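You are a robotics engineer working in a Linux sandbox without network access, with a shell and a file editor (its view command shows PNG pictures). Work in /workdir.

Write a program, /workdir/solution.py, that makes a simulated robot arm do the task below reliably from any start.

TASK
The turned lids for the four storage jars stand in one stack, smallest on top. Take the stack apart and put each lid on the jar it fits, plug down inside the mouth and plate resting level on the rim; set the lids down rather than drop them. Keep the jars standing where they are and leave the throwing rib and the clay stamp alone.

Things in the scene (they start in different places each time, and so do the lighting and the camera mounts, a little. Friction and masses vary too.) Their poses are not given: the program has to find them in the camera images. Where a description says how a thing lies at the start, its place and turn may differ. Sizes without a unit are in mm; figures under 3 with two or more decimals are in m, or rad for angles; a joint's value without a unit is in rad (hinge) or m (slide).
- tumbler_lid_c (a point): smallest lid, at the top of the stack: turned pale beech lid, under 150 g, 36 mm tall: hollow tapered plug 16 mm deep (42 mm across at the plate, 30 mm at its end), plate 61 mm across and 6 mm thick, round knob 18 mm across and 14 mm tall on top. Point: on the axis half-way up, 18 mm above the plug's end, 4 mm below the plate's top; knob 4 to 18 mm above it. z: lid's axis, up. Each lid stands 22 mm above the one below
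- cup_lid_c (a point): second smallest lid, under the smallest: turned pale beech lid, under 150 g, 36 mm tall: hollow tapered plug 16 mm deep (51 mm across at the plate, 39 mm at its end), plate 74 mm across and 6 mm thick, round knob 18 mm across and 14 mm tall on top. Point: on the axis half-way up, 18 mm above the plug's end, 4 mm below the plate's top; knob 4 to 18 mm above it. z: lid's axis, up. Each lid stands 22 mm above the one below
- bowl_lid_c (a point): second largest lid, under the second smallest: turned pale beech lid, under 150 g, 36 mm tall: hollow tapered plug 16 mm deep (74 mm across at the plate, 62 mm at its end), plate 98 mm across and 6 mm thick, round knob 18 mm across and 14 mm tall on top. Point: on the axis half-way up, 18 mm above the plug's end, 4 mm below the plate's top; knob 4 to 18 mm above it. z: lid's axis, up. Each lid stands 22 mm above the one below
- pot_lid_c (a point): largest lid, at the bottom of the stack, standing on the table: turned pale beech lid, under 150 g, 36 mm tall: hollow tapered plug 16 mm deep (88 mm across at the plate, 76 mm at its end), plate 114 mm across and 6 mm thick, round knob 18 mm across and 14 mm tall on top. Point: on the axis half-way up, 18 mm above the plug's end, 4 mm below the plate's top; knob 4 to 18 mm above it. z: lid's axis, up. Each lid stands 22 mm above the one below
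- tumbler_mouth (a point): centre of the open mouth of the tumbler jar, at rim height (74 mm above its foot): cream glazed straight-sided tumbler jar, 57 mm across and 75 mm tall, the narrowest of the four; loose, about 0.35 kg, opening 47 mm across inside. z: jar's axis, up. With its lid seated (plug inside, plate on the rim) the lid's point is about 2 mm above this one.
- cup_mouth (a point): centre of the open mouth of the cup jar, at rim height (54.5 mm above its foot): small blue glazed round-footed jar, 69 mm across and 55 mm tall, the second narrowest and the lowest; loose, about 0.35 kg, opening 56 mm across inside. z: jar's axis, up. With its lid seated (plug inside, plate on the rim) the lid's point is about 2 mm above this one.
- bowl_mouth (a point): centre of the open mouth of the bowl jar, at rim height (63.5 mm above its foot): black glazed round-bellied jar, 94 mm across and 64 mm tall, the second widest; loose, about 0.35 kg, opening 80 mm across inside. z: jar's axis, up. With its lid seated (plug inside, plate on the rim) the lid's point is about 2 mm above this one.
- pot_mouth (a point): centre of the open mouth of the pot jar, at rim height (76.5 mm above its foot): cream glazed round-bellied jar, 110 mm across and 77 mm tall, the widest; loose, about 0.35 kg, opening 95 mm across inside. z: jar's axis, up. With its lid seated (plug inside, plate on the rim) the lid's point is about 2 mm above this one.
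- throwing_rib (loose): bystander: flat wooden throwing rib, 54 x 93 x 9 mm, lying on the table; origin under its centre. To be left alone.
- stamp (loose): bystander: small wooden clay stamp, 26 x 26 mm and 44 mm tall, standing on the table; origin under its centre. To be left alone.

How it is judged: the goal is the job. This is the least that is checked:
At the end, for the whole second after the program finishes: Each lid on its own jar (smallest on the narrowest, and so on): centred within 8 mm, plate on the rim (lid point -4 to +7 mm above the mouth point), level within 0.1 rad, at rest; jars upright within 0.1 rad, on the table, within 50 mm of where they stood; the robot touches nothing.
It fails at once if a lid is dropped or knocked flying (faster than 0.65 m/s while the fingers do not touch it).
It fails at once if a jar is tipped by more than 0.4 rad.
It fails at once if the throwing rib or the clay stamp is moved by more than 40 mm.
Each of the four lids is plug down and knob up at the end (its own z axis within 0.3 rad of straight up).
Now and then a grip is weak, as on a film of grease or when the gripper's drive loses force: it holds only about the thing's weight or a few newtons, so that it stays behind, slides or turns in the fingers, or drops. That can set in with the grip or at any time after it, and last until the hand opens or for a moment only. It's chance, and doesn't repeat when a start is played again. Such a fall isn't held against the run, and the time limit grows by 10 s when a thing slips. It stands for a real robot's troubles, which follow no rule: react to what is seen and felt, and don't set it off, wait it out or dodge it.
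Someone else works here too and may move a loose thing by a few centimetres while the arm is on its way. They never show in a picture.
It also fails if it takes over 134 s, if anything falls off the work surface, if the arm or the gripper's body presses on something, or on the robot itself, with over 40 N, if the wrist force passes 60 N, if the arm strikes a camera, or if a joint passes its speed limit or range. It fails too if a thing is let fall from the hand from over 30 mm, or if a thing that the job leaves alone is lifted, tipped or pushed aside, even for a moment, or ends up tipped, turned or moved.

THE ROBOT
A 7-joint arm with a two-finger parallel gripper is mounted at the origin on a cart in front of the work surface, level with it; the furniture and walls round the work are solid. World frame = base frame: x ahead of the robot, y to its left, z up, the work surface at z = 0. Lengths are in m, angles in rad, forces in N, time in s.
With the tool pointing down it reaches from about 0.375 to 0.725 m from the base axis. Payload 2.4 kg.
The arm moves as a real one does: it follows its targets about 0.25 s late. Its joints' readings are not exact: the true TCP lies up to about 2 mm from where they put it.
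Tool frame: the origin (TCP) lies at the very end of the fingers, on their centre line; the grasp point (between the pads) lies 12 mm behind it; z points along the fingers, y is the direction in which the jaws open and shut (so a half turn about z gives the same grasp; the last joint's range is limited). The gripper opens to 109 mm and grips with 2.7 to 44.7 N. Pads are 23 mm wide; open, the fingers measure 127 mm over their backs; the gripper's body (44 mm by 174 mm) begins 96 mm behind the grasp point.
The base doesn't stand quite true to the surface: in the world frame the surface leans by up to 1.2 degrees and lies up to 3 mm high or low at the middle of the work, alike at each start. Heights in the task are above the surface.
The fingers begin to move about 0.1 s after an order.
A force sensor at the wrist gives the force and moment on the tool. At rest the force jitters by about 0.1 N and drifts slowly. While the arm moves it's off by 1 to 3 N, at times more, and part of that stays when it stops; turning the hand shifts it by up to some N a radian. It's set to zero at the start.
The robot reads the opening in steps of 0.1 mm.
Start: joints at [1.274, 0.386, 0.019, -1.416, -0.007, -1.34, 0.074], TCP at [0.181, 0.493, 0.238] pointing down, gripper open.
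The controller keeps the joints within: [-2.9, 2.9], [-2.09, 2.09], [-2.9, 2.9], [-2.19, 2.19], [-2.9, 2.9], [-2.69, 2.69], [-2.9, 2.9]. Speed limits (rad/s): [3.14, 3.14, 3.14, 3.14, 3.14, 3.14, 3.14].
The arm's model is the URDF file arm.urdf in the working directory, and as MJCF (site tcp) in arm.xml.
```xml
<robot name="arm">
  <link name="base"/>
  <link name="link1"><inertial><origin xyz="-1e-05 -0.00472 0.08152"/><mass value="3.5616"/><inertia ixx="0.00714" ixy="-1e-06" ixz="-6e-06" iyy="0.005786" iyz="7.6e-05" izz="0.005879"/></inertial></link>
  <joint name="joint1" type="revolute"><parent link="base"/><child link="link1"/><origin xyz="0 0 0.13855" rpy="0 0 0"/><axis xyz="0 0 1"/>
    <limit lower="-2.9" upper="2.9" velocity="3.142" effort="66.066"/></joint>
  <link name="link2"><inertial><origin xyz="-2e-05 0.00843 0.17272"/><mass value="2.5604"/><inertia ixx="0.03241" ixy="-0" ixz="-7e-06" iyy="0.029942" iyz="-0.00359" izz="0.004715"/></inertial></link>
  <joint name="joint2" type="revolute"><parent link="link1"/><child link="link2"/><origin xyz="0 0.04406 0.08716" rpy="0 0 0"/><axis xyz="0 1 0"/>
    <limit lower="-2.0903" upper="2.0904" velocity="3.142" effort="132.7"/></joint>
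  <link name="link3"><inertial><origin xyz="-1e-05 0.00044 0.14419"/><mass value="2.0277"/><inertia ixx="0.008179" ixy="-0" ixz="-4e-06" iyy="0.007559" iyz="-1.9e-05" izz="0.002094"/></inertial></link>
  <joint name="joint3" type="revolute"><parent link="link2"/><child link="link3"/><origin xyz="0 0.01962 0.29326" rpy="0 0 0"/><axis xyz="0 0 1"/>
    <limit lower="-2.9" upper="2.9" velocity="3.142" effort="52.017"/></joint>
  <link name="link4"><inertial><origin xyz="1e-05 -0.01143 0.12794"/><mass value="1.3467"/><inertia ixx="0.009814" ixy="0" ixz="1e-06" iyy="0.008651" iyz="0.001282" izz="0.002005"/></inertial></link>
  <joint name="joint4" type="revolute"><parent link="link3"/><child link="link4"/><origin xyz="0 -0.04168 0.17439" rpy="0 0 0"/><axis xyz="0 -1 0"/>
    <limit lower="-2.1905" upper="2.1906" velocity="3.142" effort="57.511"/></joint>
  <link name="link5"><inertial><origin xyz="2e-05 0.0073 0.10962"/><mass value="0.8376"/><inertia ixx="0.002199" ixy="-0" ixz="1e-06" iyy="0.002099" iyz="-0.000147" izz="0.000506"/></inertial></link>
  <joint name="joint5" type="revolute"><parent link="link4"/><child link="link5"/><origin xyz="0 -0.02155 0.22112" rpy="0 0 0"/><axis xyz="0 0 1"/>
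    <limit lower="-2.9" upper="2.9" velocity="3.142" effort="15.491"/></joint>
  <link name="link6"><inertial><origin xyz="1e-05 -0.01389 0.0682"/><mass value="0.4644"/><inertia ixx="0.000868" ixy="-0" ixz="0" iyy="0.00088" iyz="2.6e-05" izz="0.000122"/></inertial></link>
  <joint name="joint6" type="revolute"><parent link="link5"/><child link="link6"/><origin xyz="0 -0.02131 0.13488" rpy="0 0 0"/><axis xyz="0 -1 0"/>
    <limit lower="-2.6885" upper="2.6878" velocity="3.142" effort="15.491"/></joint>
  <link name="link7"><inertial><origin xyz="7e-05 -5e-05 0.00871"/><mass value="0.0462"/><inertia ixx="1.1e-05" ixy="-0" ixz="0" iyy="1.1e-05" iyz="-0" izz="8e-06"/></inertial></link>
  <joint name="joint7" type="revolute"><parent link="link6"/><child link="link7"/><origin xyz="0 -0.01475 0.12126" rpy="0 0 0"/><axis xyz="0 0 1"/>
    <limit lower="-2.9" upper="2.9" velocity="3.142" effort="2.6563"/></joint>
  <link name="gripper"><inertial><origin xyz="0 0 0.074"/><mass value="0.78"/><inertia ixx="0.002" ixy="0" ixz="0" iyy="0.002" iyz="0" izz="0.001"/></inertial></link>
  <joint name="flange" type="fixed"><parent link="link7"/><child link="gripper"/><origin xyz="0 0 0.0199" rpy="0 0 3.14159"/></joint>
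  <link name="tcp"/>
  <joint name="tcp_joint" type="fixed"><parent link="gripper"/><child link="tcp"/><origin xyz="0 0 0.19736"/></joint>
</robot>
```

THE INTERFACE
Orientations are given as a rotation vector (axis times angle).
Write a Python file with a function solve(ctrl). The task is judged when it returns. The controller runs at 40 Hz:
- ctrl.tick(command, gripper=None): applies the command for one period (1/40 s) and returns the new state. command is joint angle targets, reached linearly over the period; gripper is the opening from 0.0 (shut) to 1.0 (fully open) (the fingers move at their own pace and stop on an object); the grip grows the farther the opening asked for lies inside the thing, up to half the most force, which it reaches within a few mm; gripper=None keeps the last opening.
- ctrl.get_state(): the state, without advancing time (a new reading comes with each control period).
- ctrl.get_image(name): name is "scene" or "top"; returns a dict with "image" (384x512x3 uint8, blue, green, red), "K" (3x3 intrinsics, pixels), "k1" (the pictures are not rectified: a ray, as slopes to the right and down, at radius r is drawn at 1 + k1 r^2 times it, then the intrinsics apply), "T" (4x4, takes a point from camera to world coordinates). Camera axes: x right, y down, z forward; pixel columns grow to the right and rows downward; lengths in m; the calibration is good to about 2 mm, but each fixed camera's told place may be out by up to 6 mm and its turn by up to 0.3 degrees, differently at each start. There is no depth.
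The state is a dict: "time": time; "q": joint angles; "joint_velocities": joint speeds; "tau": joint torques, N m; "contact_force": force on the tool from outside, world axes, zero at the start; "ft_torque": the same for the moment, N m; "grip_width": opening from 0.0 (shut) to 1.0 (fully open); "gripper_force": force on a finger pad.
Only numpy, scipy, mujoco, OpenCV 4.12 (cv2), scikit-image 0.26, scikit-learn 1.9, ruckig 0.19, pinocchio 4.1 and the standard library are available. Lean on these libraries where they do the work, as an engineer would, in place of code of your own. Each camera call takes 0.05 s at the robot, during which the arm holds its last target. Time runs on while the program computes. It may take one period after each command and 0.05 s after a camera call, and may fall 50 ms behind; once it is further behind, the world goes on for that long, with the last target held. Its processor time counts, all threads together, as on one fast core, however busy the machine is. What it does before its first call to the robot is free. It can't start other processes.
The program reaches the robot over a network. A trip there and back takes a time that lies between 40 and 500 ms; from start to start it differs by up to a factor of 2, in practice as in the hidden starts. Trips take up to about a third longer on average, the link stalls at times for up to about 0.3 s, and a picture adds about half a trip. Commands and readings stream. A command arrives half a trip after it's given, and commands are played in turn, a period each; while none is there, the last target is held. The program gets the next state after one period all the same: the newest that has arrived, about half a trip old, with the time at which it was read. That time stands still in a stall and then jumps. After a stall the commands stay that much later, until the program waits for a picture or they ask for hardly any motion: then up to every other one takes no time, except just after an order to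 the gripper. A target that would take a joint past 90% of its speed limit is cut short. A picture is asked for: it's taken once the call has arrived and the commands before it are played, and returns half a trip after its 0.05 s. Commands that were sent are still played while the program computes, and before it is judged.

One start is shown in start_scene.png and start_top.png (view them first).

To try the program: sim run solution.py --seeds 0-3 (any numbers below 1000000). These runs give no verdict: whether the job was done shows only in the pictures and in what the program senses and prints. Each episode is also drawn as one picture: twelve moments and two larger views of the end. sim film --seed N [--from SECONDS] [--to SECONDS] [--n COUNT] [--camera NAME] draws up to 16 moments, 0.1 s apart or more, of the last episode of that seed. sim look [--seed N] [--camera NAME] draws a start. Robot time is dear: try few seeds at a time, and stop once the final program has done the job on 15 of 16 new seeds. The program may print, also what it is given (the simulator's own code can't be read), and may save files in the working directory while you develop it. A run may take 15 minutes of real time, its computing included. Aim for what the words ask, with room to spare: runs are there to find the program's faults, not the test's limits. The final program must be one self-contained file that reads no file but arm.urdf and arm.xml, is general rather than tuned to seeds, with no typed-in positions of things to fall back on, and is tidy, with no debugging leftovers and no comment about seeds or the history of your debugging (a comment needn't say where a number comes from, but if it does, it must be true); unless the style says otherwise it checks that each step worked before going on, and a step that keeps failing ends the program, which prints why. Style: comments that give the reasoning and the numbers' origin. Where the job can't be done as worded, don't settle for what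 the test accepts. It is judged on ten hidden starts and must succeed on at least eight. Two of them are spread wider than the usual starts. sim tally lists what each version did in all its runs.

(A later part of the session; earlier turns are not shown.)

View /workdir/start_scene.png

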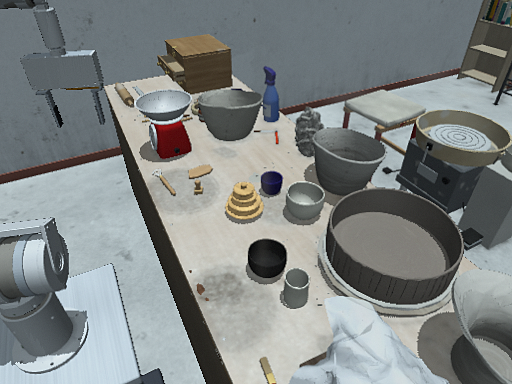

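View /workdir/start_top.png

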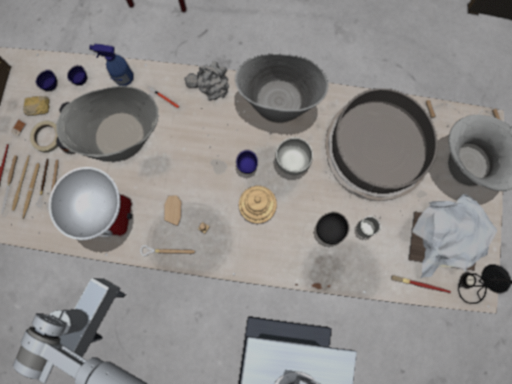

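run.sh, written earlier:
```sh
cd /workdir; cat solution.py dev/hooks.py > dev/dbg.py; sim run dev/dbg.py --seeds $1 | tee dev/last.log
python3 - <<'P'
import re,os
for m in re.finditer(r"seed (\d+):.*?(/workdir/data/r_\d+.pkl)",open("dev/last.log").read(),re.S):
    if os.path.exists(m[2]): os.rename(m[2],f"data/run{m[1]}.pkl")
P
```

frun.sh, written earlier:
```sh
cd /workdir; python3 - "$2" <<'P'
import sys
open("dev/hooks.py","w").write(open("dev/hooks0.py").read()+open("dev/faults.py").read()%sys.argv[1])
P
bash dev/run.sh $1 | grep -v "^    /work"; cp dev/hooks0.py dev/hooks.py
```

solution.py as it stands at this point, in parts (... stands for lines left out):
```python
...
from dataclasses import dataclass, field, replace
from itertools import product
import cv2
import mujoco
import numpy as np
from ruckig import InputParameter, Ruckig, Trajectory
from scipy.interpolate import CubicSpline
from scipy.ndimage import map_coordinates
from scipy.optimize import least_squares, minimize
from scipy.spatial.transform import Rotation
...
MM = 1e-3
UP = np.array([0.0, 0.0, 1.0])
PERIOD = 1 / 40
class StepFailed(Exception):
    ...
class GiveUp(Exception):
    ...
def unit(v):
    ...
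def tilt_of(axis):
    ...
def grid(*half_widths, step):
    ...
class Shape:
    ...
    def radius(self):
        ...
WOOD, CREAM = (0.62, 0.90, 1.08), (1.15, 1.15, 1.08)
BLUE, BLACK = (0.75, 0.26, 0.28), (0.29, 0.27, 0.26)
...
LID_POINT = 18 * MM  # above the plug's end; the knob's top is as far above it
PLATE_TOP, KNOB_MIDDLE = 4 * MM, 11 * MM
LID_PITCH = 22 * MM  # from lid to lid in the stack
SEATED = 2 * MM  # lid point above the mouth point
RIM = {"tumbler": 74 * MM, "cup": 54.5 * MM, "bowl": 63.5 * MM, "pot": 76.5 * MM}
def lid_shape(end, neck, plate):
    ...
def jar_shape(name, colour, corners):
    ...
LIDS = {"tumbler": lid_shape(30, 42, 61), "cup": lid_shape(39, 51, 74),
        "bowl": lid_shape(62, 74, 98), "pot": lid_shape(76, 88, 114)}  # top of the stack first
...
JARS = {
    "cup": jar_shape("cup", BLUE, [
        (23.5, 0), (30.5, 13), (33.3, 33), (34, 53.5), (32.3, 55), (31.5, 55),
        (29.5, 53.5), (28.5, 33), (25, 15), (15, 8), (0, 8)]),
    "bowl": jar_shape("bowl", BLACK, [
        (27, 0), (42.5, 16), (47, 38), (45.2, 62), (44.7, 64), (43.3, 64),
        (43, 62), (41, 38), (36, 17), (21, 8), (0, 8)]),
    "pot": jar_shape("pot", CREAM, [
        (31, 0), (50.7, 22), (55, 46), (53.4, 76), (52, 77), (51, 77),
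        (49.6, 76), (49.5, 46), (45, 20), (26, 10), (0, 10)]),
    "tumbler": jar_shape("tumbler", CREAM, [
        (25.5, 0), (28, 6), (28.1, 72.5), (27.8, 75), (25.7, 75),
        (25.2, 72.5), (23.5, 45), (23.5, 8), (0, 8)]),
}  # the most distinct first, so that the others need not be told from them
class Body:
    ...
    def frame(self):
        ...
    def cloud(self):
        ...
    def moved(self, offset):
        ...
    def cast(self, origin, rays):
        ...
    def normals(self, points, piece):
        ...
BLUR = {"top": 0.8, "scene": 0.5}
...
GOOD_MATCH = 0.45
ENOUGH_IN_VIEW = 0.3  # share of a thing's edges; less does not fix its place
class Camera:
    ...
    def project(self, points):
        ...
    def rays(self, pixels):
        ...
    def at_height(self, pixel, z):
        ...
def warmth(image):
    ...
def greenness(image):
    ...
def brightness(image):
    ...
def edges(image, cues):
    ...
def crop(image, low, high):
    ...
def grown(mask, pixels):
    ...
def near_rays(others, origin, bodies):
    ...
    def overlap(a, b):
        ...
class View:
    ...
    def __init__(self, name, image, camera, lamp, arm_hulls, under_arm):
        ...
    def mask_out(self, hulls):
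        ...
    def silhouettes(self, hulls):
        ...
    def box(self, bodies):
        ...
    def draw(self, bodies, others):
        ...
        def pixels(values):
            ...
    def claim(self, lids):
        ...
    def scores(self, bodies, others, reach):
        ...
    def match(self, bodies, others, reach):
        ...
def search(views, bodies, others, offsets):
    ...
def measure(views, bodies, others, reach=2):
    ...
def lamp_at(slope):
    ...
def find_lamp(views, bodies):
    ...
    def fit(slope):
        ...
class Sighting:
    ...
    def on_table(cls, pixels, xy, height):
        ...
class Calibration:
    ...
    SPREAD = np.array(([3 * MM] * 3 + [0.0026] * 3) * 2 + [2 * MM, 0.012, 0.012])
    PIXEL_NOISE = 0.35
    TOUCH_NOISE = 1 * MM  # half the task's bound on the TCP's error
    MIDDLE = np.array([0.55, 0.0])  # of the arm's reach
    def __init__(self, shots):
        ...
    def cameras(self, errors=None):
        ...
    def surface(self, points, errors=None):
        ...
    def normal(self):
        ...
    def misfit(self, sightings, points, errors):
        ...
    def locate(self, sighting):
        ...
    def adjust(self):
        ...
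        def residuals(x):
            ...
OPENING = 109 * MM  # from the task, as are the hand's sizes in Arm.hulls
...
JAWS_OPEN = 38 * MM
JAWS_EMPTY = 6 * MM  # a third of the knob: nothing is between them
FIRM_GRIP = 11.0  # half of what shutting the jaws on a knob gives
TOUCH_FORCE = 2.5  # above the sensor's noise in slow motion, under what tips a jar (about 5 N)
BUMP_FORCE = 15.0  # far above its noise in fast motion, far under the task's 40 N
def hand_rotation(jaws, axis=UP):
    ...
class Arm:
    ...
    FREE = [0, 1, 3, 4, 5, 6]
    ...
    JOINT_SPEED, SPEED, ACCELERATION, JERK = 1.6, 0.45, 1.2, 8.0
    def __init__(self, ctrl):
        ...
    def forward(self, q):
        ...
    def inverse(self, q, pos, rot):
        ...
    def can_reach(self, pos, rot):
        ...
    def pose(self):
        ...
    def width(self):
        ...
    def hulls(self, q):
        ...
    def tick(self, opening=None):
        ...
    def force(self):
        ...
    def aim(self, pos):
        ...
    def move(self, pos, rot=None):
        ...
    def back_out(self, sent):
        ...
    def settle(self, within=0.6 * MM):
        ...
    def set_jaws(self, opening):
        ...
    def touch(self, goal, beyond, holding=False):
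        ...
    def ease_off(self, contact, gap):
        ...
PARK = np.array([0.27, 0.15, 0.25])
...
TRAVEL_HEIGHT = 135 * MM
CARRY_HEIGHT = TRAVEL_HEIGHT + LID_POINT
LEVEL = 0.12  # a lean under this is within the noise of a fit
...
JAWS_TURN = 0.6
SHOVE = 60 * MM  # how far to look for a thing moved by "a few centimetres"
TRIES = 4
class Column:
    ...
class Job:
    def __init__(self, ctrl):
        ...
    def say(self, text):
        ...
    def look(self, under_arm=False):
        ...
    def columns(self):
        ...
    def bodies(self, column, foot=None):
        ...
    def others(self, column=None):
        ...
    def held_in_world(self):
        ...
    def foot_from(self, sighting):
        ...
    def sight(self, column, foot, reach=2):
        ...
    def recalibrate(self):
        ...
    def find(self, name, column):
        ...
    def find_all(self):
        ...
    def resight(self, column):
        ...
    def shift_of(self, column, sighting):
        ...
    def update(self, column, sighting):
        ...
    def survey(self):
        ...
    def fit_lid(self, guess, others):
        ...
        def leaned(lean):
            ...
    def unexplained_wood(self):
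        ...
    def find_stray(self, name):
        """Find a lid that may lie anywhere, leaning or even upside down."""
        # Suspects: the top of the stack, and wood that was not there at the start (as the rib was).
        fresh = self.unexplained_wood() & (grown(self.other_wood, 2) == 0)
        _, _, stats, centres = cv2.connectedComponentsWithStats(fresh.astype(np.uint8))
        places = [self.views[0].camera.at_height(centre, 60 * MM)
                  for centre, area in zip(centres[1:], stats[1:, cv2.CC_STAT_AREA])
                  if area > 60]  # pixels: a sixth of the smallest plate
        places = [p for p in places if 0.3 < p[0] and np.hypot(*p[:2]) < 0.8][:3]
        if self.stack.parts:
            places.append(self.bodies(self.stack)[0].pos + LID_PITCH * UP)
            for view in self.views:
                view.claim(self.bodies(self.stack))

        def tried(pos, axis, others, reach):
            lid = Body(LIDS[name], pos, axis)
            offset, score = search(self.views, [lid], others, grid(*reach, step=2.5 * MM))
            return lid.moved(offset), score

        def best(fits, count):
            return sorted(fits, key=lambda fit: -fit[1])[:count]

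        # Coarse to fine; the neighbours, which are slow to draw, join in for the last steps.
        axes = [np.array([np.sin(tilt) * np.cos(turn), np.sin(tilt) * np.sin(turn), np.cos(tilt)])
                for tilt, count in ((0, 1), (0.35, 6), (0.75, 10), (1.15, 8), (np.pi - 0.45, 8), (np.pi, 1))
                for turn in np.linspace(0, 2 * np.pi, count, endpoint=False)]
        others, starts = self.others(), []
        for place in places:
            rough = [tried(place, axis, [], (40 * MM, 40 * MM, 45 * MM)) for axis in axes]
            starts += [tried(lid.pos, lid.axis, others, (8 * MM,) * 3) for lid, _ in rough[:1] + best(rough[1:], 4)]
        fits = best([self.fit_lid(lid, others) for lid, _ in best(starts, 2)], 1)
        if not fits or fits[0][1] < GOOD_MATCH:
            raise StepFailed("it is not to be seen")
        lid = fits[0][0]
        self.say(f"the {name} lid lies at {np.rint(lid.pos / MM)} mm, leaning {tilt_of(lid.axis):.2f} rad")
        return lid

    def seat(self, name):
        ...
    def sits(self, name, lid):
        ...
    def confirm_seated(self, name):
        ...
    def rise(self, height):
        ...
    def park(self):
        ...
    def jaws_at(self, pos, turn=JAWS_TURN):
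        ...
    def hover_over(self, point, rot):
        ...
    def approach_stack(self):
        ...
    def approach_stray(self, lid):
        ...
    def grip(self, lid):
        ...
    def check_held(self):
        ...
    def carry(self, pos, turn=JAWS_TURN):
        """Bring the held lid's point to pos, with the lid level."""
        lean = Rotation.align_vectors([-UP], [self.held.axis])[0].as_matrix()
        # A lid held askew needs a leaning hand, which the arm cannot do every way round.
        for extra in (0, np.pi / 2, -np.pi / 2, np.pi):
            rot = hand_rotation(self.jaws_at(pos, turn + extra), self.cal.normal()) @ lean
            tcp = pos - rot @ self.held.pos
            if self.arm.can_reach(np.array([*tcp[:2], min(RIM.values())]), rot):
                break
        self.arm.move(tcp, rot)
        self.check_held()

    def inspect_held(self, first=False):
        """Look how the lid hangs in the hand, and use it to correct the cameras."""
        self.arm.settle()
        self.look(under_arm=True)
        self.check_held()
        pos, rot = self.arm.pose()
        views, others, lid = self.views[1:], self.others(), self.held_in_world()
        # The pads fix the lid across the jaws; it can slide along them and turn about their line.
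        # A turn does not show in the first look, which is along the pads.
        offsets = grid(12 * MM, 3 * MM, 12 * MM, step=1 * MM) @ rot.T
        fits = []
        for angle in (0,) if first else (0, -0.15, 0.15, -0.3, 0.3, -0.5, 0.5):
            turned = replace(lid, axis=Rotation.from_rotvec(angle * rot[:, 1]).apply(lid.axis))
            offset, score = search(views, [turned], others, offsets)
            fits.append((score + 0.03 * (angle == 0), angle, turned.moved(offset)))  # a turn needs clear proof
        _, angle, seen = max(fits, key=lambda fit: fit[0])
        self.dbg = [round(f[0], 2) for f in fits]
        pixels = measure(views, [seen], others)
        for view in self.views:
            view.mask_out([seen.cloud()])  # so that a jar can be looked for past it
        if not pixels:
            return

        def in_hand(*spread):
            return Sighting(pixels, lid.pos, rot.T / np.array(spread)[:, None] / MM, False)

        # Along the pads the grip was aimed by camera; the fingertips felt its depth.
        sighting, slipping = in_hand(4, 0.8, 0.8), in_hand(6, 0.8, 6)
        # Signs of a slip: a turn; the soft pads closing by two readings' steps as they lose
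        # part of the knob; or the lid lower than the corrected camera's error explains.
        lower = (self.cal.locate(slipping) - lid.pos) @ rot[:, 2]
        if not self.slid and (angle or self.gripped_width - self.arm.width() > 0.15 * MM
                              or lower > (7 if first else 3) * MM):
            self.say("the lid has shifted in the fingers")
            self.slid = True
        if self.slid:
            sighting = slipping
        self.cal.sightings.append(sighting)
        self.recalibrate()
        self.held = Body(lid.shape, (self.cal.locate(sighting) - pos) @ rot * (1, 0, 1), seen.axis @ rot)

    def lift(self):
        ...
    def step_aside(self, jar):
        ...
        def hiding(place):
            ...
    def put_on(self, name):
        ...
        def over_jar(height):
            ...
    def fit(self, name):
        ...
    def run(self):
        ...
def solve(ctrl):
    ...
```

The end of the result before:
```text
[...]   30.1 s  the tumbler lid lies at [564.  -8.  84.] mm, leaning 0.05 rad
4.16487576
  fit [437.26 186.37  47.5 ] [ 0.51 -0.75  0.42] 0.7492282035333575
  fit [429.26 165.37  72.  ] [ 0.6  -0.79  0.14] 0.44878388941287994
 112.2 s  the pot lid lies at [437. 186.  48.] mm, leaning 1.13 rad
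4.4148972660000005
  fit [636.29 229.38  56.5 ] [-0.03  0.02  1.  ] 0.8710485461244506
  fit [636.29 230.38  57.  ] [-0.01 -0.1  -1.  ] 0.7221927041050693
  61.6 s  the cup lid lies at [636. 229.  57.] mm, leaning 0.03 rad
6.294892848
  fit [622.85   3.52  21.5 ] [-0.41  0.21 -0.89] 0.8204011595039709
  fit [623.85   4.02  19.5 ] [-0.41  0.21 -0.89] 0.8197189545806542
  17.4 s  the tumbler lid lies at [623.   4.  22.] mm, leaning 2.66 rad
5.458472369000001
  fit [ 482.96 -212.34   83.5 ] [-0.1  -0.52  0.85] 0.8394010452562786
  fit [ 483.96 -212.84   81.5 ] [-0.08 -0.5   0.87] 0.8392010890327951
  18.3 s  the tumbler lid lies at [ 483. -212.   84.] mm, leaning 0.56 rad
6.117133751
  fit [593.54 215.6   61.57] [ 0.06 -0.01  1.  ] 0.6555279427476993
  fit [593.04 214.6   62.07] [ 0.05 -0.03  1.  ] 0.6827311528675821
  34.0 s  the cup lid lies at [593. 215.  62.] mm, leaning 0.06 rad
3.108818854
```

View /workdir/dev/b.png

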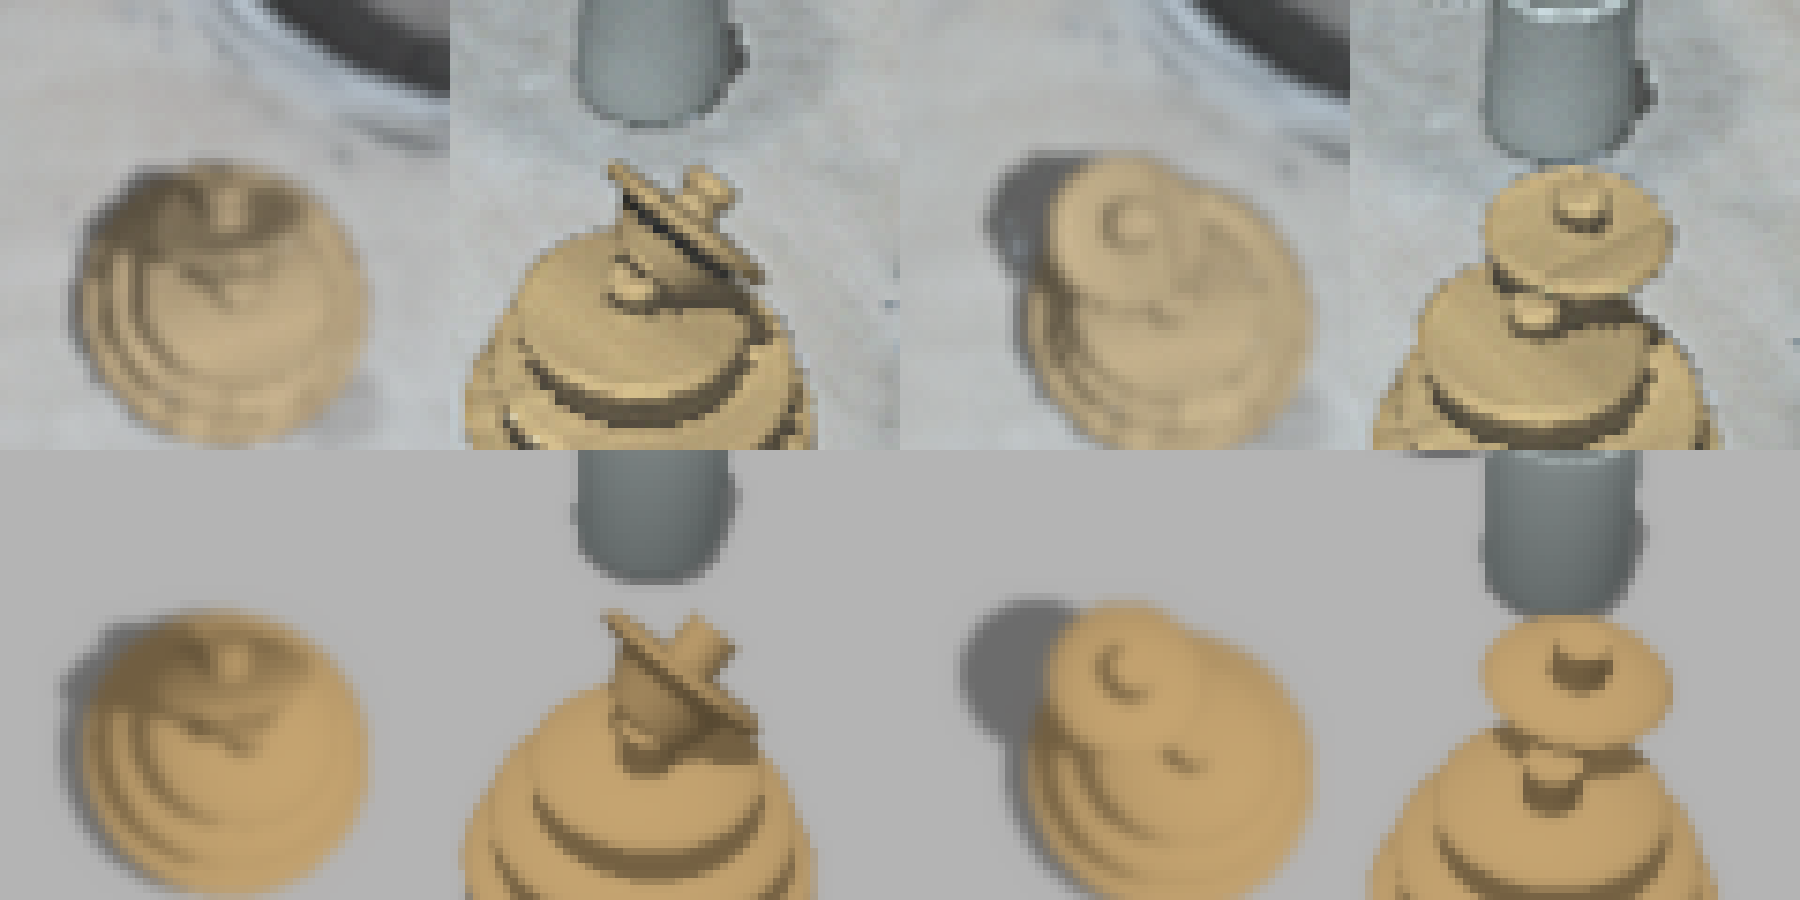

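```bash
cd /workdir; python3 - <<'E'
s=open("solution.py").read()
def rep(a,b):
    global s
    assert s.count(a)==1,(s.count(a),a)
    s=s.replace(a,b)
rep("        self.dbg = [round(f[0], 2) for f in fits]\n","")
rep('''        def tried(pos, axis, others, reach):
            lid = Body(LIDS[name], pos, axis)
            offset, score = search(self.views, [lid], others, grid(*reach, step=2.5 * MM))
''','''        def tried(pos, axis, others, offsets):
            lid = Body(LIDS[name], pos, axis)
            offset, score = search(self.views, [lid], others, offsets)
''')
rep('''        for place in places:
            rough = [tried(place, axis, [], (40 * MM, 40 * MM, 45 * MM)) for axis in axes]
            starts += [tried(lid.pos, lid.axis, others, (8 * MM,) * 3) for lid, _ in rough[:1] + best(rough[1:], 4)]
''','''        wide, narrow = grid(39 * MM, 39 * MM, 45 * MM, step=3 * MM), grid(8 * MM, 8 * MM, 8 * MM, step=2 * MM)
        for place in places:
            level, *leaning = [tried(place, axis, [], wide) for axis in axes]
            starts += [tried(lid.pos, lid.axis, others, narrow) for lid, _ in [level, *best(leaning, 4)]]
            if best(starts, 1)[0][1] > 0.75:  # as good as a right match: no need to look further
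                break
''')
rep('''        for extra in (0, np.pi / 2, -np.pi / 2, np.pi):
            rot = hand_rotation(self.jaws_at(pos, turn + extra), self.cal.normal()) @ lean
            tcp = pos - rot @ self.held.pos
            if self.arm.can_reach(np.array([*tcp[:2], min(RIM.values())]), rot):
                break
        self.arm.move(tcp, rot)
''','''        ways = [hand_rotation(self.jaws_at(pos, turn + extra), self.cal.normal()) @ lean
                for extra in (0, np.pi / 2, -np.pi / 2, np.pi)]
        lowered = np.array([*pos[:2], min(RIM.values())])
        rot = next((way for way in ways if self.arm.can_reach(lowered, way)), ways[0])
        self.arm.move(pos - rot @ self.held.pos, rot)
''')
open("solution.py","w").write(s)
E
sed -n '395,$p' solution.py; awk 'length>120' solution.py
```

```bash
cd /workdir; bash dev/frun.sh 14 '{("drop","bowl"):("z",.058),("drop","pot"):("from",.12)}' | grep -v "resight stack U"; bash dev/frun.sh 16 '{("drop","tumbler"):("from",.01),("drop","cup"):("from",.1)}'| grep -v "resight stack U"
```

```text
    """A lamp at ceiling height whose light reaches the work at this slope from the vertical."""
    return np.array([0.55, 0.1, 0.0]) + 2.0 * np.array([slope[0], slope[1], 1.0])


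def find_lamp(views, bodies):
    """The lamp that would put the bodies' shadows where the pictures are dark."""
    clouds = [body.cloud() for body in bodies]
    # Shadows are about 0.6 as bright as the table, its stains over 0.8.
    darkness = [(0.8 - view.image.mean(2)).clip(-0.2, 0.2) * view.clear * (1 - view.silhouettes(clouds))
                for view in views]

    def fit(slope):
        lamp = lamp_at(slope)
        shadows = [lamp + (cloud - lamp) * (lamp[2] / (lamp[2] - cloud[:, 2:])) for cloud in clouds]
        return sum(cv2.sumElems(cv2.copyTo(dark, view.silhouettes(shadows)))[0] for view, dark in zip(views, darkness))

    slope = np.zeros(3)
    for half, step in ((1.5, 0.5), (0.34, 0.17), (0.1, 0.05)):
        slope = max(slope + grid(half, half, 0, step=step), key=fit)
    return lamp_at(slope)


# --------------------------------------------------------------- calibration

@dataclass
class Sighting:
    """Pixels of one point, and what is known of it beforehand."""
    pixels: dict
    prior: np.ndarray
    sureness: np.ndarray  # takes an offset from the prior to standard deviations
    resting: bool  # if so, the prior's z counts from the table's surface

    @classmethod
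    def on_table(cls, pixels, xy, height):
        return cls(pixels, np.array([*xy, height]), np.diag([1.0, 1.0, 1 / (0.5 * MM)]), True)


class Calibration:
    """Errors of both cameras' poses and the table's plane, by bundle adjustment."""

    # Standard deviations, about half the task's bounds: per camera 6 mm and
    # 0.3 degrees; for the table 3 mm and 1.2 degrees.
    SPREAD = np.array(([3 * MM] * 3 + [0.0026] * 3) * 2 + [2 * MM, 0.012, 0.012])
    PIXEL_NOISE = 0.35
    TOUCH_NOISE = 1 * MM  # half the task's bound on the TCP's error
    MIDDLE = np.array([0.55, 0.0])  # of the arm's reach

    def __init__(self, shots):
        self.told = {name: Camera(s["K"], s["k1"], s["T"][:3, :3], s["T"][:3, 3])
                     for name, s in shots.items()}
        self.errors = np.zeros(len(self.SPREAD))
        self.sightings, self.touches = [], []

    def cameras(self, errors=None):
        poses = (self.errors if errors is None else errors)[:12].reshape(2, 2, 3)
        return {name: replace(told, centre=told.centre + shift, rot=cv2.Rodrigues(turn)[0] @ told.rot)
                for (name, told), (shift, turn) in zip(self.told.items(), poses)}

    def surface(self, points, errors=None):
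        plane = (self.errors if errors is None else errors)[12:]
        return plane[0] + (points[..., :2] - self.MIDDLE) @ plane[1:]

    def normal(self):
        return unit(np.array([*-self.errors[13:], 1.0]))

    def misfit(self, sightings, points, errors):
        offsets = points - [s.prior for s in sightings]
        offsets[:, 2] -= self.surface(points, errors) * [s.resting for s in sightings]
        parts = [np.einsum("nij,nj->ni", [s.sureness for s in sightings], offsets)]
        for name, camera in self.cameras(errors).items():
            seen = [i for i, s in enumerate(sightings) if name in s.pixels]
            if seen:
                pixels = [sightings[i].pixels[name] for i in seen]
                parts.append((camera.project(points[seen]) - pixels) / self.PIXEL_NOISE)
        return np.concatenate([part.ravel() for part in parts])

    def locate(self, sighting):
        return least_squares(lambda p: self.misfit([sighting], p[None], self.errors),
                             sighting.prior, method="lm").x

    def adjust(self):
        count = len(self.SPREAD)
        touches = np.reshape(self.touches, (-1, 3))

        def residuals(x):
            errors, points = x[:count] * self.SPREAD, x[count:].reshape(-1, 3) * MM
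            return np.concatenate([x[:count], self.misfit(self.sightings, points, errors),
                                   (touches[:, 2] - self.surface(touches, errors)) / self.TOUCH_NOISE])

        start = np.concatenate([self.errors / self.SPREAD, *(self.locate(s) / MM for s in self.sightings)])
        fit = least_squares(residuals, start, loss="soft_l1", f_scale=2.0, ftol=1e-4, max_nfev=30)
        self.errors = fit.x[:count] * self.SPREAD


# ------------------------------------------------------------------- the arm

OPENING = 109 * MM  # from the task, as are the hand's sizes in Arm.hulls
# Leaves 10 mm each side of the knob, and the tips still land on the smallest plate.
JAWS_OPEN = 38 * MM
JAWS_EMPTY = 6 * MM  # a third of the knob: nothing is between them
FIRM_GRIP = 11.0  # half of what shutting the jaws on a knob gives
TOUCH_FORCE = 2.5  # above the sensor's noise in slow motion, under what tips a jar (about 5 N)
BUMP_FORCE = 15.0  # far above its noise in fast motion, far under the task's 40 N


def hand_rotation(jaws, axis=UP):
    """Tool frame that points against axis, its jaws as near to the given line as may be."""
    x = unit(np.cross(jaws, axis))
    return np.column_stack([x, np.cross(x, axis), -axis])


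class Arm:
    """Straight-line motion of the tool, watched by the force sensor."""

    # Joint 3 stays as it starts: that keeps the elbow up and leaves six joints for six freedoms.
    FREE = [0, 1, 3, 4, 5, 6]
    # Half the task's speed limit; slow enough for the lid to hang steady.
    JOINT_SPEED, SPEED, ACCELERATION, JERK = 1.6, 0.45, 1.2, 8.0

    def __init__(self, ctrl):
        self.model = mujoco.MjModel.from_xml_path("arm.xml")
        self.data = mujoco.MjData(self.model)
        self.ctrl, self.state = ctrl, ctrl.get_state()
        self.q = np.array(self.state["q"])  # q, pos and rot are the target, not the reading
        self.pos, self.rot = self.forward(self.q)

    def forward(self, q):
        self.data.qpos[:] = q
        mujoco.mj_kinematics(self.model, self.data)
        return self.data.site_xpos[0].copy(), self.data.site_xmat[0].reshape(3, 3).copy()

    def inverse(self, q, pos, rot):
        q, jacobian = q.copy(), np.zeros((6, 7))
        for _ in range(20):
            at, turned = self.forward(q)
            error = np.concatenate([pos - at, Rotation.from_matrix(rot @ turned.T).as_rotvec()])
            if np.abs(error).max() < 2e-5:
                if (np.abs(q) < self.model.jnt_range[:, 1] - 0.015).all():
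                    return q
                break
            mujoco.mj_comPos(self.model, self.data)
            mujoco.mj_jacSite(self.model, self.data, jacobian[:3], jacobian[3:], 0)
            q[self.FREE] += np.linalg.lstsq(jacobian[:, self.FREE], error, rcond=1e-3)[0].clip(-0.3, 0.3)
        raise StepFailed(f"the arm cannot reach {pos.round(3)}")

    def can_reach(self, pos, rot):
        try:
            self.inverse(self.q, pos, rot)
        except StepFailed:
            return False
        return True

    def pose(self):
        return self.forward(self.state["q"])

    def width(self):
        return self.state["grip_width"] * OPENING

    def hulls(self, q):
        """Convex point sets that cover the arm; the links' thickness is judged from pictures."""
        pos, rot = self.forward(q)
        half = self.width() / 2
        boxes = [((-23, 23), (-88, 88), (-108, -190))]  # the body, in mm; then the fingers
        boxes += [((-11.5, 11.5), (side * half / MM, side * (half / MM + 10)), (0, -108)) for side in (-1, 1)]
        hulls = [np.array(list(product(*box))) * MM @ rot.T + pos for box in boxes]
        ball = np.array([unit(np.array(d)) for d in product((-1, 0, 1), repeat=3) if any(d)])
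        joints = self.data.xpos[2:].copy()
        radii = (0.09, 0.10, 0.08, 0.06, 0.06, 0.04)
        return hulls + [np.vstack([a + r * ball, b + r * ball]) for a, b, r in zip(joints, joints[1:], radii)]

    def tick(self, opening=None):
        self.state = self.ctrl.tick(self.q, None if opening is None else opening / OPENING)

    def force(self):
        return np.array(self.state["contact_force"])

    def aim(self, pos):
        self.q, self.pos = self.inverse(self.q, pos, self.rot), pos

    def move(self, pos, rot=None):
        """Send a straight move. The arm follows a little later; settle() waits for it."""
        rot = self.rot if rot is None else rot
        turn = Rotation.from_matrix(rot @ self.rot.T).as_rotvec()
        knots, path = np.linspace(0, 1, 21), [self.q]
        for s in knots[1:]:
            path.append(self.inverse(path[-1], self.pos + s * (pos - self.pos),
                                     Rotation.from_rotvec(s * turn).as_matrix() @ self.rot))
        spline = CubicSpline(knots, path)
        # Count the fastest joint's travel as a length, so one set of limits holds both.
        length = max(np.linalg.norm(pos - self.pos), 1e-4,
                     np.abs(spline(knots, 1)).max() * self.SPEED / self.JOINT_SPEED)
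        order, timing = InputParameter(1), Trajectory(1)
        order.current_position, order.target_position = [0.0], [length]
        order.max_velocity, order.max_acceleration = [self.SPEED], [self.ACCELERATION]
        order.max_jerk = [self.JERK]
        Ruckig(1).calculate(order, timing)

        before, sent = self.force(), [self.q]
        for t in np.arange(PERIOD, timing.duration + PERIOD, PERIOD):
            self.q = spline(timing.at_time(min(t, timing.duration))[0][0] / length)
            sent.append(self.q)
            self.tick()
            if np.linalg.norm(self.force()) > max(BUMP_FORCE, np.linalg.norm(before) + 5):
                self.back_out(sent)
        self.pos, self.rot = pos, rot

    def back_out(self, sent):
        """After a bump, go back along the path from where the arm really is."""
        here = int(np.abs(np.array(sent) - self.state["q"]).sum(1).argmin())
        for q in np.repeat(sent[max(here - 6, 0):here + 1][::-1], 2, axis=0):
            self.q = q
            self.tick()
        self.pos, self.rot = self.forward(self.q)
        self.settle()
        raise StepFailed("the hand bumped into something")

    def settle(self, within=0.6 * MM):
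        calm = 0
        for _ in range(60):  # 1.5 s, six times the arm's lag
            self.tick()
            pos, rot = self.pose()
            off = np.linalg.norm(pos - self.pos) + 0.03 * np.linalg.norm(rot - self.rot)
            calm = calm + 1 if off < within else 0
            if calm == 3:
                return

    def set_jaws(self, opening):
        """Order an opening and wait until the fingers have stopped; gives the width."""
        self.tick(opening)
        ordered, readings = self.state["time"], []
        while self.state["time"] < ordered + 2.0:
            self.tick()
            readings.append((self.state["time"], self.width()))
            earlier = [w for t, w in readings if t < self.state["time"] - 0.12]
            # 0.4 s covers the link and the fingers' 0.1 s delay.
            if earlier and self.state["time"] > ordered + 0.4 and abs(earlier[-1] - self.width()) < 0.3 * MM:
                break
        return self.width()

    def touch(self, goal, beyond, holding=False):
        """Creep towards goal and up to beyond past it. Gives the TCP at first contact, or None."""
        direction = unit(goal - self.pos)
        rest = []
        for _ in range(4):
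            self.tick()
            rest.append(self.force())
        rest, stale, pressed, waited = np.mean(rest, 0), 0, [], 0
        while waited < 20:  # half a second for the arm to catch up at the end
            left = (goal - self.pos) @ direction
            if left < -beyond:
                waited += stale == 0
            elif stale < 3:  # no further while the link stalls and nothing can be felt
                # The arm gives about 3.5 N/mm and runs on for 0.3 s: about 1 N for each mm/s.
                self.aim(self.pos + direction * PERIOD * (20 * MM if left > 3 * MM else 8 * MM))
            read_at = self.state["time"]
            self.tick()
            stale = stale + 1 if self.state["time"] == read_at else 0
            if holding and self.width() < JAWS_EMPTY:
                return None
            if not stale:
                pushed = (rest - self.force()) @ direction > TOUCH_FORCE
                pressed = pressed + [self.pose()[0]] if pushed else []
            if len(pressed) == 2:  # one reading alone may be noise
                # Joint friction keeps the arm pressing until its target is 3 mm or more back.
                self.aim(self.pos + direction * ((pressed[0] - self.pos) @ direction - 4.5 * MM))
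                return pressed[0]
        return None

    def ease_off(self, contact, gap):
        """After touch(): wait until the tool has come free, then hold it gap short of the contact."""
        back = -self.rot[:, 2]
        for _ in range(40):
            self.tick()
            if (self.pose()[0] - contact) @ back > gap / 3:
                break
        self.aim(self.pos + back * ((contact - self.pos) @ back + gap))
        self.settle(within=1 * MM)


# ------------------------------------------------------------------- the job

# Arm drawn in and high: it hides nothing within reach from either camera.
PARK = np.array([0.27, 0.15, 0.25])
# The stack is 102 mm tall and the tallest clutter by the work about 120 mm (from pictures).
TRAVEL_HEIGHT = 135 * MM
CARRY_HEIGHT = TRAVEL_HEIGHT + LID_POINT
LEVEL = 0.12  # a lean under this is within the noise of a fit
# With the jaws this far off the side camera's line of sight, the hand's body leaves the lid
# in view, and a shift along the pads still shows as a sideways one.
JAWS_TURN = 0.6
SHOVE = 60 * MM  # how far to look for a thing moved by "a few centimetres"
TRIES = 4


@dataclass(eq=False)
class Column:
    """Things that stand on one another on the table: a jar, a lidded jar or the stack."""
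    parts: list  # (shape, height of its point above the surface), topmost first
    sighting: Sighting = None
    foot: np.ndarray = None


class Job:
    def __init__(self, ctrl):
        self.ctrl, self.arm = ctrl, Arm(ctrl)
        self.cal, self.views, self.lamp = None, [], lamp_at((0, 0))
        self.jars = {name: Column([(shape, RIM[name])]) for name, shape in JARS.items()}
        self.stack = Column([(shape, LID_POINT + LID_PITCH * level)
                             for level, shape in enumerate(reversed(LIDS.values()))][::-1])
        self.other_wood = None  # where the top view showed wood other than lids at the start
        self.held = None  # the gripped lid, in the tool frame
        self.gripped_width, self.slid = None, False
        self.turned_for_camera = False

    def say(self, text):
        print(f"{self.arm.state['time']:6.1f} s  {text}")

    # ---- keeping track of things

    def look(self, under_arm=False):
        shots = {name: self.ctrl.get_image(name) for name in BLUR}
        self.arm.state = self.ctrl.get_state()
        self.cal = self.cal or Calibration(shots)
        hulls = self.arm.hulls(self.arm.state["q"])
        self.views = [View(name, shots[name]["image"], camera, self.lamp, hulls, under_arm)
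< truncated lines 326-461 >
...in ((0, 1), (0.35, 6), (0.75, 10), (1.15, 8), (np.pi - 0.45, 8), (np.pi, 1))
                for turn in np.linspace(0, 2 * np.pi, count, endpoint=False)]
        others, starts = self.others(), []
        wide, narrow = grid(39 * MM, 39 * MM, 45 * MM, step=3 * MM), grid(8 * MM, 8 * MM, 8 * MM, step=2 * MM)
        for place in places:
            level, *leaning = [tried(place, axis, [], wide) for axis in axes]
            starts += [tried(lid.pos, lid.axis, others, narrow) for lid, _ in [level, *best(leaning, 4)]]
            if best(starts, 1)[0][1] > 0.75:  # as good as a right match: no need to look further
                break
        fits = best([self.fit_lid(lid, others) for lid, _ in best(starts, 2)], 1)
        if not fits or fits[0][1] < GOOD_MATCH:
            raise StepFailed("it is not to be seen")
        lid = fits[0][0]
        self.say(f"the {name} lid lies at {np.rint(lid.pos / MM)} mm, leaning {tilt_of(lid.axis):.2f} rad")
        return lid

    def seat(self, name):
        """Where a lid's point is when it sits on its jar."""
        return self.jars[name].foot + self.cal.normal() * (RIM[name] + SEATED)

    def sits(self, name, lid):
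        """A plug caught on the rim lifts the lid's middle by about 8 mm or more, so height and
        lean decide. A level lid at that height is centred, even if its fall has nudged the jar."""
        offset = lid.pos - self.seat(name)
        return np.hypot(*offset[:2]) < 20 * MM and abs(offset[2]) < 4 * MM and tilt_of(lid.axis) < LEVEL

    def confirm_seated(self, name):
        """Check a lid in the last survey; one that does not sit counts as fallen from then on."""
        jar = self.jars[name]
        lid, bare = self.bodies(jar)
        lid, score = self.fit_lid(lid, [bare, *self.others(jar)])
        if score > GOOD_MATCH and self.sits(name, lid):
            return True
        self.say(f"the {name} lid does not look seated")
        jar.parts.pop(0)
        self.update(jar, self.resight(jar))
        return False

    # ---- handling

    def rise(self, height):
        if self.arm.pos[2] < height:
            self.arm.move(np.array([*self.arm.pos[:2], height]))

    def park(self):
        self.rise(TRAVEL_HEIGHT)
        self.arm.tick(JAWS_OPEN)
        self.arm.move(PARK, hand_rotation(np.array([0.0, 1.0, 0.0])))

    def jaws_at(self, pos, turn=JAWS_TURN):
        """A level line for the jaws, turned from the side camera's line of sight."""
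        sight = pos - self.cal.cameras()["scene"].centre
        heading = np.arctan2(sight[1], sight[0]) + turn
        return np.array([np.cos(heading), np.sin(heading), 0.0])

    def hover_over(self, point, rot):
        """Bring the open fingers to 15 mm above a knob, given the point 7 mm below its middle."""
        hover = point - rot[:, 2] * 29 * MM
        self.rise(TRAVEL_HEIGHT)
        self.arm.move(np.array([*hover[:2], max(hover[2], TRAVEL_HEIGHT)]), rot)
        self.arm.move(hover)
        self.arm.settle()

    def approach_stack(self):
        """Hover over the top lid, following it if someone moves it; gives the lid."""
        for _ in range(TRIES):
            lid = self.bodies(self.stack)[0]
            self.hover_over(lid.pos + lid.axis * PLATE_TOP, hand_rotation(self.jaws_at(lid.pos), lid.axis))
            self.look(under_arm=True)
            sighting = self.resight(self.stack)
            if not sighting or self.shift_of(self.stack, sighting) < 5 * MM:
                return lid
            self.say("the stack has been moved")
            self.update(self.stack, sighting)
        raise StepFailed("the stack does not stay in one place")

    def approach_stray(self, lid):
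        """Hover over a fallen lid; gives the lid as the hand will take it."""
        tilt = tilt_of(lid.axis)
        if tilt > 1.2:
            raise GiveUp("a lid has fallen knob down, and this program cannot turn it over")
        if tilt < LEVEL:
            lid = replace(lid, axis=self.cal.normal())
            jaws, axis = self.jaws_at(lid.pos), lid.axis
        else:
            # The jaws stay level. Leaning up to 0.45 rad, the hand's body still passes over the jars.
            jaws = unit(np.cross(UP, lid.axis))
            axis = Rotation.from_rotvec(min(tilt, 0.45) * jaws).apply(UP)
            jaws = jaws * np.copysign(1, jaws @ np.cross(UP, lid.pos))  # the sense that suits joint 7
        self.hover_over(lid.pos + lid.axis * KNOB_MIDDLE - axis * (KNOB_MIDDLE - PLATE_TOP),
                        hand_rotation(jaws, axis))
        return lid

    def grip(self, lid):
        """From the hover, take a lid by its knob. The fingertips feel for the plate, so that
        they hold the whole knob; gives the height at which they met it."""
        arm, hover, axis = self.arm, self.arm.pos, -self.arm.rot[:, 2]
        # If the lid leans more than the hand, a corner of the 23 mm pads meets the plate first.
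        askew = np.arccos(min(axis @ lid.axis, 1))
        goal = hover + axis * ((lid.pos + lid.axis * PLATE_TOP - hover) @ lid.axis / np.cos(askew)
                               + 11.5 * MM * np.tan(askew))
        contact = arm.touch(goal, beyond=10 * MM)
        if contact is None or (contact - goal) @ axis > 8 * MM:  # the knob's top is met 14 mm early
            arm.move(hover)
            raise StepFailed("the fingertips did not land on the plate")
        arm.ease_off(contact, gap=1.5 * MM)  # tips that rub on the plate would drag it
        for _ in range(TRIES):
            width = arm.set_jaws(0.0)
            on_knob = 15 * MM < width < 21 * MM  # it is 18 mm across
            if on_knob and arm.state["gripper_force"] > FIRM_GRIP:
                point = lid.pos + axis * ((contact - goal) @ axis)
                self.held = Body(lid.shape, (point - arm.pose()[0]) @ arm.rot * (1, 0, 1), lid.axis @ arm.rot)
                self.gripped_width, self.slid = width, tilt_of(lid.axis) > LEVEL
                return contact
            arm.set_jaws(JAWS_OPEN)
            if not on_knob:
                break
            self.say("the grip is weak; taking hold again")
        arm.move(hover)
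        raise StepFailed(f"no firm hold on the knob (jaws at {width / MM:.0f} mm)")

    def check_held(self):
        if self.arm.width() < JAWS_EMPTY:
            self.held = None
            raise StepFailed("the lid slipped out of the fingers")

    def carry(self, pos, turn=JAWS_TURN):
        """Bring the held lid's point to pos, with the lid level."""
        lean = Rotation.align_vectors([-UP], [self.held.axis])[0].as_matrix()
        # A lid held askew needs a leaning hand, which the arm cannot do every way round.
        ways = [hand_rotation(self.jaws_at(pos, turn + extra), self.cal.normal()) @ lean
                for extra in (0, np.pi / 2, -np.pi / 2, np.pi)]
        lowered = np.array([*pos[:2], min(RIM.values())])
        rot = next((way for way in ways if self.arm.can_reach(lowered, way)), ways[0])
        self.arm.move(pos - rot @ self.held.pos, rot)
        self.check_held()

    def inspect_held(self, first=False):
        """Look how the lid hangs in the hand, and use it to correct the cameras."""
        self.arm.settle()
        self.look(under_arm=True)
        self.check_held()
        pos, rot = self.arm.pose()
        views, others, lid = self.views[1:], self.others(), self.held_in_world()
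        # The pads fix the lid across the jaws; it can slide along them and turn about their line.
        # A turn does not show in the first look, which is along the pads.
        offsets = grid(12 * MM, 3 * MM, 12 * MM, step=1 * MM) @ rot.T
        fits = []
        for angle in (0,) if first else (0, -0.15, 0.15, -0.3, 0.3, -0.5, 0.5):
            turned = replace(lid, axis=Rotation.from_rotvec(angle * rot[:, 1]).apply(lid.axis))
            offset, score = search(views, [turned], others, offsets)
            fits.append((score + 0.03 * (angle == 0), angle, turned.moved(offset)))  # a turn needs clear proof
        _, angle, seen = max(fits, key=lambda fit: fit[0])
        pixels = measure(views, [seen], others)
        for view in self.views:
            view.mask_out([seen.cloud()])  # so that a jar can be looked for past it
        if not pixels:
            return

        def in_hand(*spread):
            return Sighting(pixels, lid.pos, rot.T / np.array(spread)[:, None] / MM, False)

        # Along the pads the grip was aimed by camera; the fingertips felt its depth.
        sighting, slipping = in_hand(4, 0.8, 0.8), in_hand(6, 0.8, 6)
        # Signs of a slip: a turn; the soft pads closing by two readings' steps as they lose
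        # part of the knob; or the lid lower than the corrected camera's error explains.
        lower = (self.cal.locate(slipping) - lid.pos) @ rot[:, 2]
        if not self.slid and (angle or self.gripped_width - self.arm.width() > 0.15 * MM
                              or lower > (7 if first else 3) * MM):
            self.say("the lid has shifted in the fingers")
            self.slid = True
        if self.slid:
            sighting = slipping
        self.cal.sightings.append(sighting)
        self.recalibrate()
        self.held = Body(lid.shape, (self.cal.locate(sighting) - pos) @ rot * (1, 0, 1), seen.axis @ rot)

    def lift(self):
        """Raise the held lid until its plug clears everything."""
        if tilt_of(-self.arm.rot[:, 2]) > LEVEL:  # a leaning lid first comes off along its axis
            self.arm.move(self.arm.pos - self.arm.rot[:, 2] * LID_POINT)
        self.rise(CARRY_HEIGHT + PLATE_TOP + self.held.shape.radius * np.sin(tilt_of(self.held_in_world().axis)))
        self.check_held()

    def step_aside(self, jar):
        """Hold the lid over the table beside the jar, out of the cameras' way, and find the jar."""
        self.lift()
        mouth = self.bodies(jar)[0].pos + grid(40 * MM, 40 * MM, 0, step=20 * MM)

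        def hiding(place):
            q = self.arm.inverse(self.arm.q, place, hand_rotation(self.jaws_at(place)))
            hulls = self.arm.hulls(q) + [Body(self.held.shape, place).cloud()]
            hidden = [map_coordinates(view.silhouettes(hulls), view.camera.project(mouth).T[::-1], order=0).mean()
                      for view in self.views]
            return sum(hidden) + np.linalg.norm(place - jar.foot)

        # Places in the middle of the reach, so that a lid that slipped would land on the table.
        places = grid(0.07, 0.24, 0, step=0.07) + (0.5, 0.1, CARRY_HEIGHT)
        aside = min((p for p in places if 0.15 < np.linalg.norm((p - jar.foot)[:2]) < 0.3), key=hiding)
        self.carry(aside)
        self.inspect_held()
        for view in self.views:
            view.under_arm = False
        self.update(jar, self.resight(jar))

    def put_on(self, name):
        """Seat the held lid on its jar. The fingers open only once the rim carries it."""
        arm, jar = self.arm, self.jars[name]
        self.lift()
        if not self.turned_for_camera:
            # Seen with the jaws across the line of sight, the lid shows the camera's sideways error.
            here = np.array([*arm.pos[:2], CARRY_HEIGHT])
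            self.carry(here, turn=np.pi / 2)
            self.inspect_held(first=True)
            self.turned_for_camera = True

        def over_jar(height):
            self.carry(self.seat(name) + self.cal.normal() * height)

        false_alarm = False
        for _ in range(TRIES):
            over_jar(CARRY_HEIGHT - self.seat(name)[2])
            over_jar(30 * MM)  # the plug's end 14 mm above the rim
            self.inspect_held()
            # Half hidden by the lid, the jar is seen well enough to tell a shove but not to aim by.
            sighting = self.resight(jar)
            if not false_alarm and (not sighting or self.shift_of(jar, sighting) > 7 * MM):
                self.say(f"the {name} jar may have been moved")
                before = jar.foot
                self.step_aside(jar)
                false_alarm = np.linalg.norm(jar.foot - before) < 4 * MM
                continue
            over_jar(22 * MM)
            arm.settle()
            goal = self.seat(name) - arm.rot @ self.held.pos
            contact = arm.touch(goal, beyond=6 * MM, holding=True)
            self.check_held()
            # A plug that lands on the rim stops 16 mm short; one half-way in is led home by its taper.
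            if contact is not None and contact[2] - goal[2] < 8 * MM:
                if not self.slid:
                    self.cal.touches.append(contact + arm.rot @ self.held.pos - UP * (RIM[name] + SEATED))
                if arm.set_jaws(JAWS_OPEN) < JAWS_OPEN - 5 * MM:
                    raise GiveUp("the fingers do not open")
                self.held = None
                arm.move(arm.pos - arm.rot[:, 2] * 20 * MM)
                return
            self.say(f"the {name} lid did not go in")
            self.step_aside(jar)
        raise GiveUp(f"the {name} lid would not go on its jar in {TRIES} tries")

    def fit(self, name):
        """Get one lid on its jar from wherever it is, and see that it sits."""
        jar, on_jar = self.jars[name], (LIDS[name], RIM[name] + SEATED)
        for _ in range(TRIES + 1):
            try:
                if self.held:
                    pass  # a bump broke off the last try; go on with the lid in hand
                elif self.stack.parts and self.stack.parts[0][0] is LIDS[name]:
                    contact = self.grip(self.approach_stack())
                    _, height = self.stack.parts.pop(0)
                    self.cal.touches.append(contact - UP * (height + PLATE_TOP))
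                else:
                    lid = self.find_stray(name)
                    if self.sits(name, lid):
                        jar.parts.insert(0, on_jar)
                        self.update(jar, self.resight(jar))
                        return
                    self.grip(self.approach_stray(lid))
                self.put_on(name)
                jar.parts.insert(0, on_jar)
                self.survey()
                if self.confirm_seated(name):
                    return
            except StepFailed as why:
                self.say(f"{name} lid: {why}")
                if not self.held:
                    self.survey()
        raise GiveUp(f"the {name} lid is still not on its jar after {TRIES + 1} tries")

    def run(self):
        self.find_all()
        self.other_wood = self.unexplained_wood()
        self.park()
        for name in LIDS:
            self.fit(name)
            self.say(f"the {name} lid is on its jar")
        for name in list(LIDS)[:-1]:  # later work may have upset an earlier lid
            if not self.confirm_seated(name):
                self.fit(name)


def solve(ctrl):
    job = Job(ctrl)
    try:
        job.run()
        job.say("done: all four lids are seated")
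    except (GiveUp, StepFailed) as why:
        job.say(f"stopped: {why}")
```

```text
seed 14: ran (113.11 s, 15.93 s of it while the program computed)
  peaks (forces smoothed over 0.04 s; joint_speed as a share of its limit): {'wrist_N': 9.05, 'joint_speed': 0.55}
  printed:
          10.0 touch pick [ 0.1 -0.3 -0.1] F [-0.6  0.2  3.4]
          14.2 held [ 1.2 -0.   6.3] ax 0.00 0 plane [-0.1 12.6 -1.4]
          17.1 held [-1.7 -0.   6. ] ax 0.00 0 plane [-0.2 12.2 -3.7]
          resight tumbler U [0.1 0.2 0.1] ['scene']
          19.9 touch held [ 0.2 -0.   1.3] F [0.1 0.4 2.9]
          resight tumbler  [0.5 1.5 0.1] ['top', 'scene']
          fit_lid [0. 0. 0.] tilt 0.06 sc 0.88
      23.5 s  the tumbler lid is on its jar
          29.2 touch pick [ 0.1 -0.2  0.3] F [-0.1  0.1  3.5]
          35.0 held [-4.  -0.   5.3] ax 0.00 0 plane [ 0.2 14.4 -3.3]
          resight cup U [ 1.1 -1.2 -0.1] ['scene']
          38.4 touch held [-0.1  0.  -0.6] F [-0.9  0.   3.1]
          fit_lid [ 0.  1. -1.] tilt 0.05 sc 0.87
      42.2 s  the cup lid is on its jar
          48.4 touch pick [ 0.  -0.2  0.2] F [-0.3  0.3  4.1]
       >>> 51.1 let go [539.  -36.   58.9]
      52.4 s  bowl lid: the lid slipped out of the fingers
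          fit_lid [ 0. -1.  1.] tilt 0.03 sc 0.61
          fit_lid [ 3. -4. -2.] tilt 0.03 sc 0.58
      54.5 s  the bowl lid lies at [542. -38.  41.] mm, leaning 0.03 rad
          61.5 touch pick [ 0.  -0.2 -0.9] F [-0.3 -0.1  3.3]
          67.1 held [-0.2 -0.   5.4] ax 0.00 0 plane [ 0.2 13.9 -4. ]
          resight bowl U [-0.9 -0.9  0. ] ['scene']
          69.9 touch held [ 0. -0.  1.] F [-0.5  0.3  3.8]
          fit_lid [0. 0. 0.] tilt 0.02 sc 0.90
      73.6 s  the bowl lid is on its jar
          79.8 touch pick [ 0.  -0.1  0.4] F [-0.1  0.7  4.4]
       >>> 83.5 let go [488.4  76.5 158.8]
      84.5 s  pot lid: the lid slipped out of the fingers
          resight pot  None None
          fit_lid [-6.  1.  1.] tilt 1.02 sc 0.73
          fit_lid [ 7. -7.  1.] tilt 1.03 sc 0.68
      86.7 s  the pot lid lies at [430. 172.  44.] mm, leaning 1.02 rad
          94.0 touch pick [ 0.6 -0.9  2.2] F [ 0.6 -1.1  3.7]
          101.1 held [-7.3 -0.  12.5] ax 0.54 0 plane [ 0.4 13.  -5.1]
          resight pot U [-0.7  1.6  0.2] ['scene']
          104.2 touch held [ 0.1  0.1 -2.9] F [-0.2 -0.8  2.6]
          resight pot  [-0.4 -2.  -0. ] ['top', 'scene']
          fit_lid [ 1.  1. -2.] tilt 0.03 sc 0.62
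     108.7 s  the pot lid is on its jar
          fit_lid [0. 0. 0.] tilt 0.06 sc 0.88
          fit_lid [0. 0. 0.] tilt 0.03 sc 0.87
          fit_lid [0. 0. 0.] tilt 0.02 sc 0.90
     108.7 s  done: all four lids are seated
seed 14 drawn, picture: /workdir/pics/film_44_14.png
1 run
seed 16: ran (23.4 s, 6.24 s of it while the program computed)
  peaks (forces smoothed over 0.04 s; joint_speed as a share of its limit): {'wrist_N': 9.47, 'joint_speed': 0.46}
  printed:
          10.6 touch pick [ 0.  -0.  -0.9] F [-1.   1.   3.9]
          15.5 held [-1.2 -0.   5.7] ax -0.00 0 plane [-0.1 14.5 -7.6]
       >>> 16.1 let go [512.3 -94.5 160.8]
      17.2 s  tumbler lid: the lid slipped out of the fingers
          resight tumbler  [ 0.4 -5.1  0. ] ['top']
          fit_lid [-1. -1.  1.] tilt 2.64 sc 0.78
          fit_lid [-2.  0. -2.] tilt 2.60 sc 0.78
      19.8 s  the tumbler lid lies at [ 541. -164.   22.] mm, leaning 2.64 rad
      19.8 s  stopped: a lid has fallen knob down, and this program cannot turn it over
seed 16 drawn, picture: /workdir/pics/film_45_16.png
1 run
```

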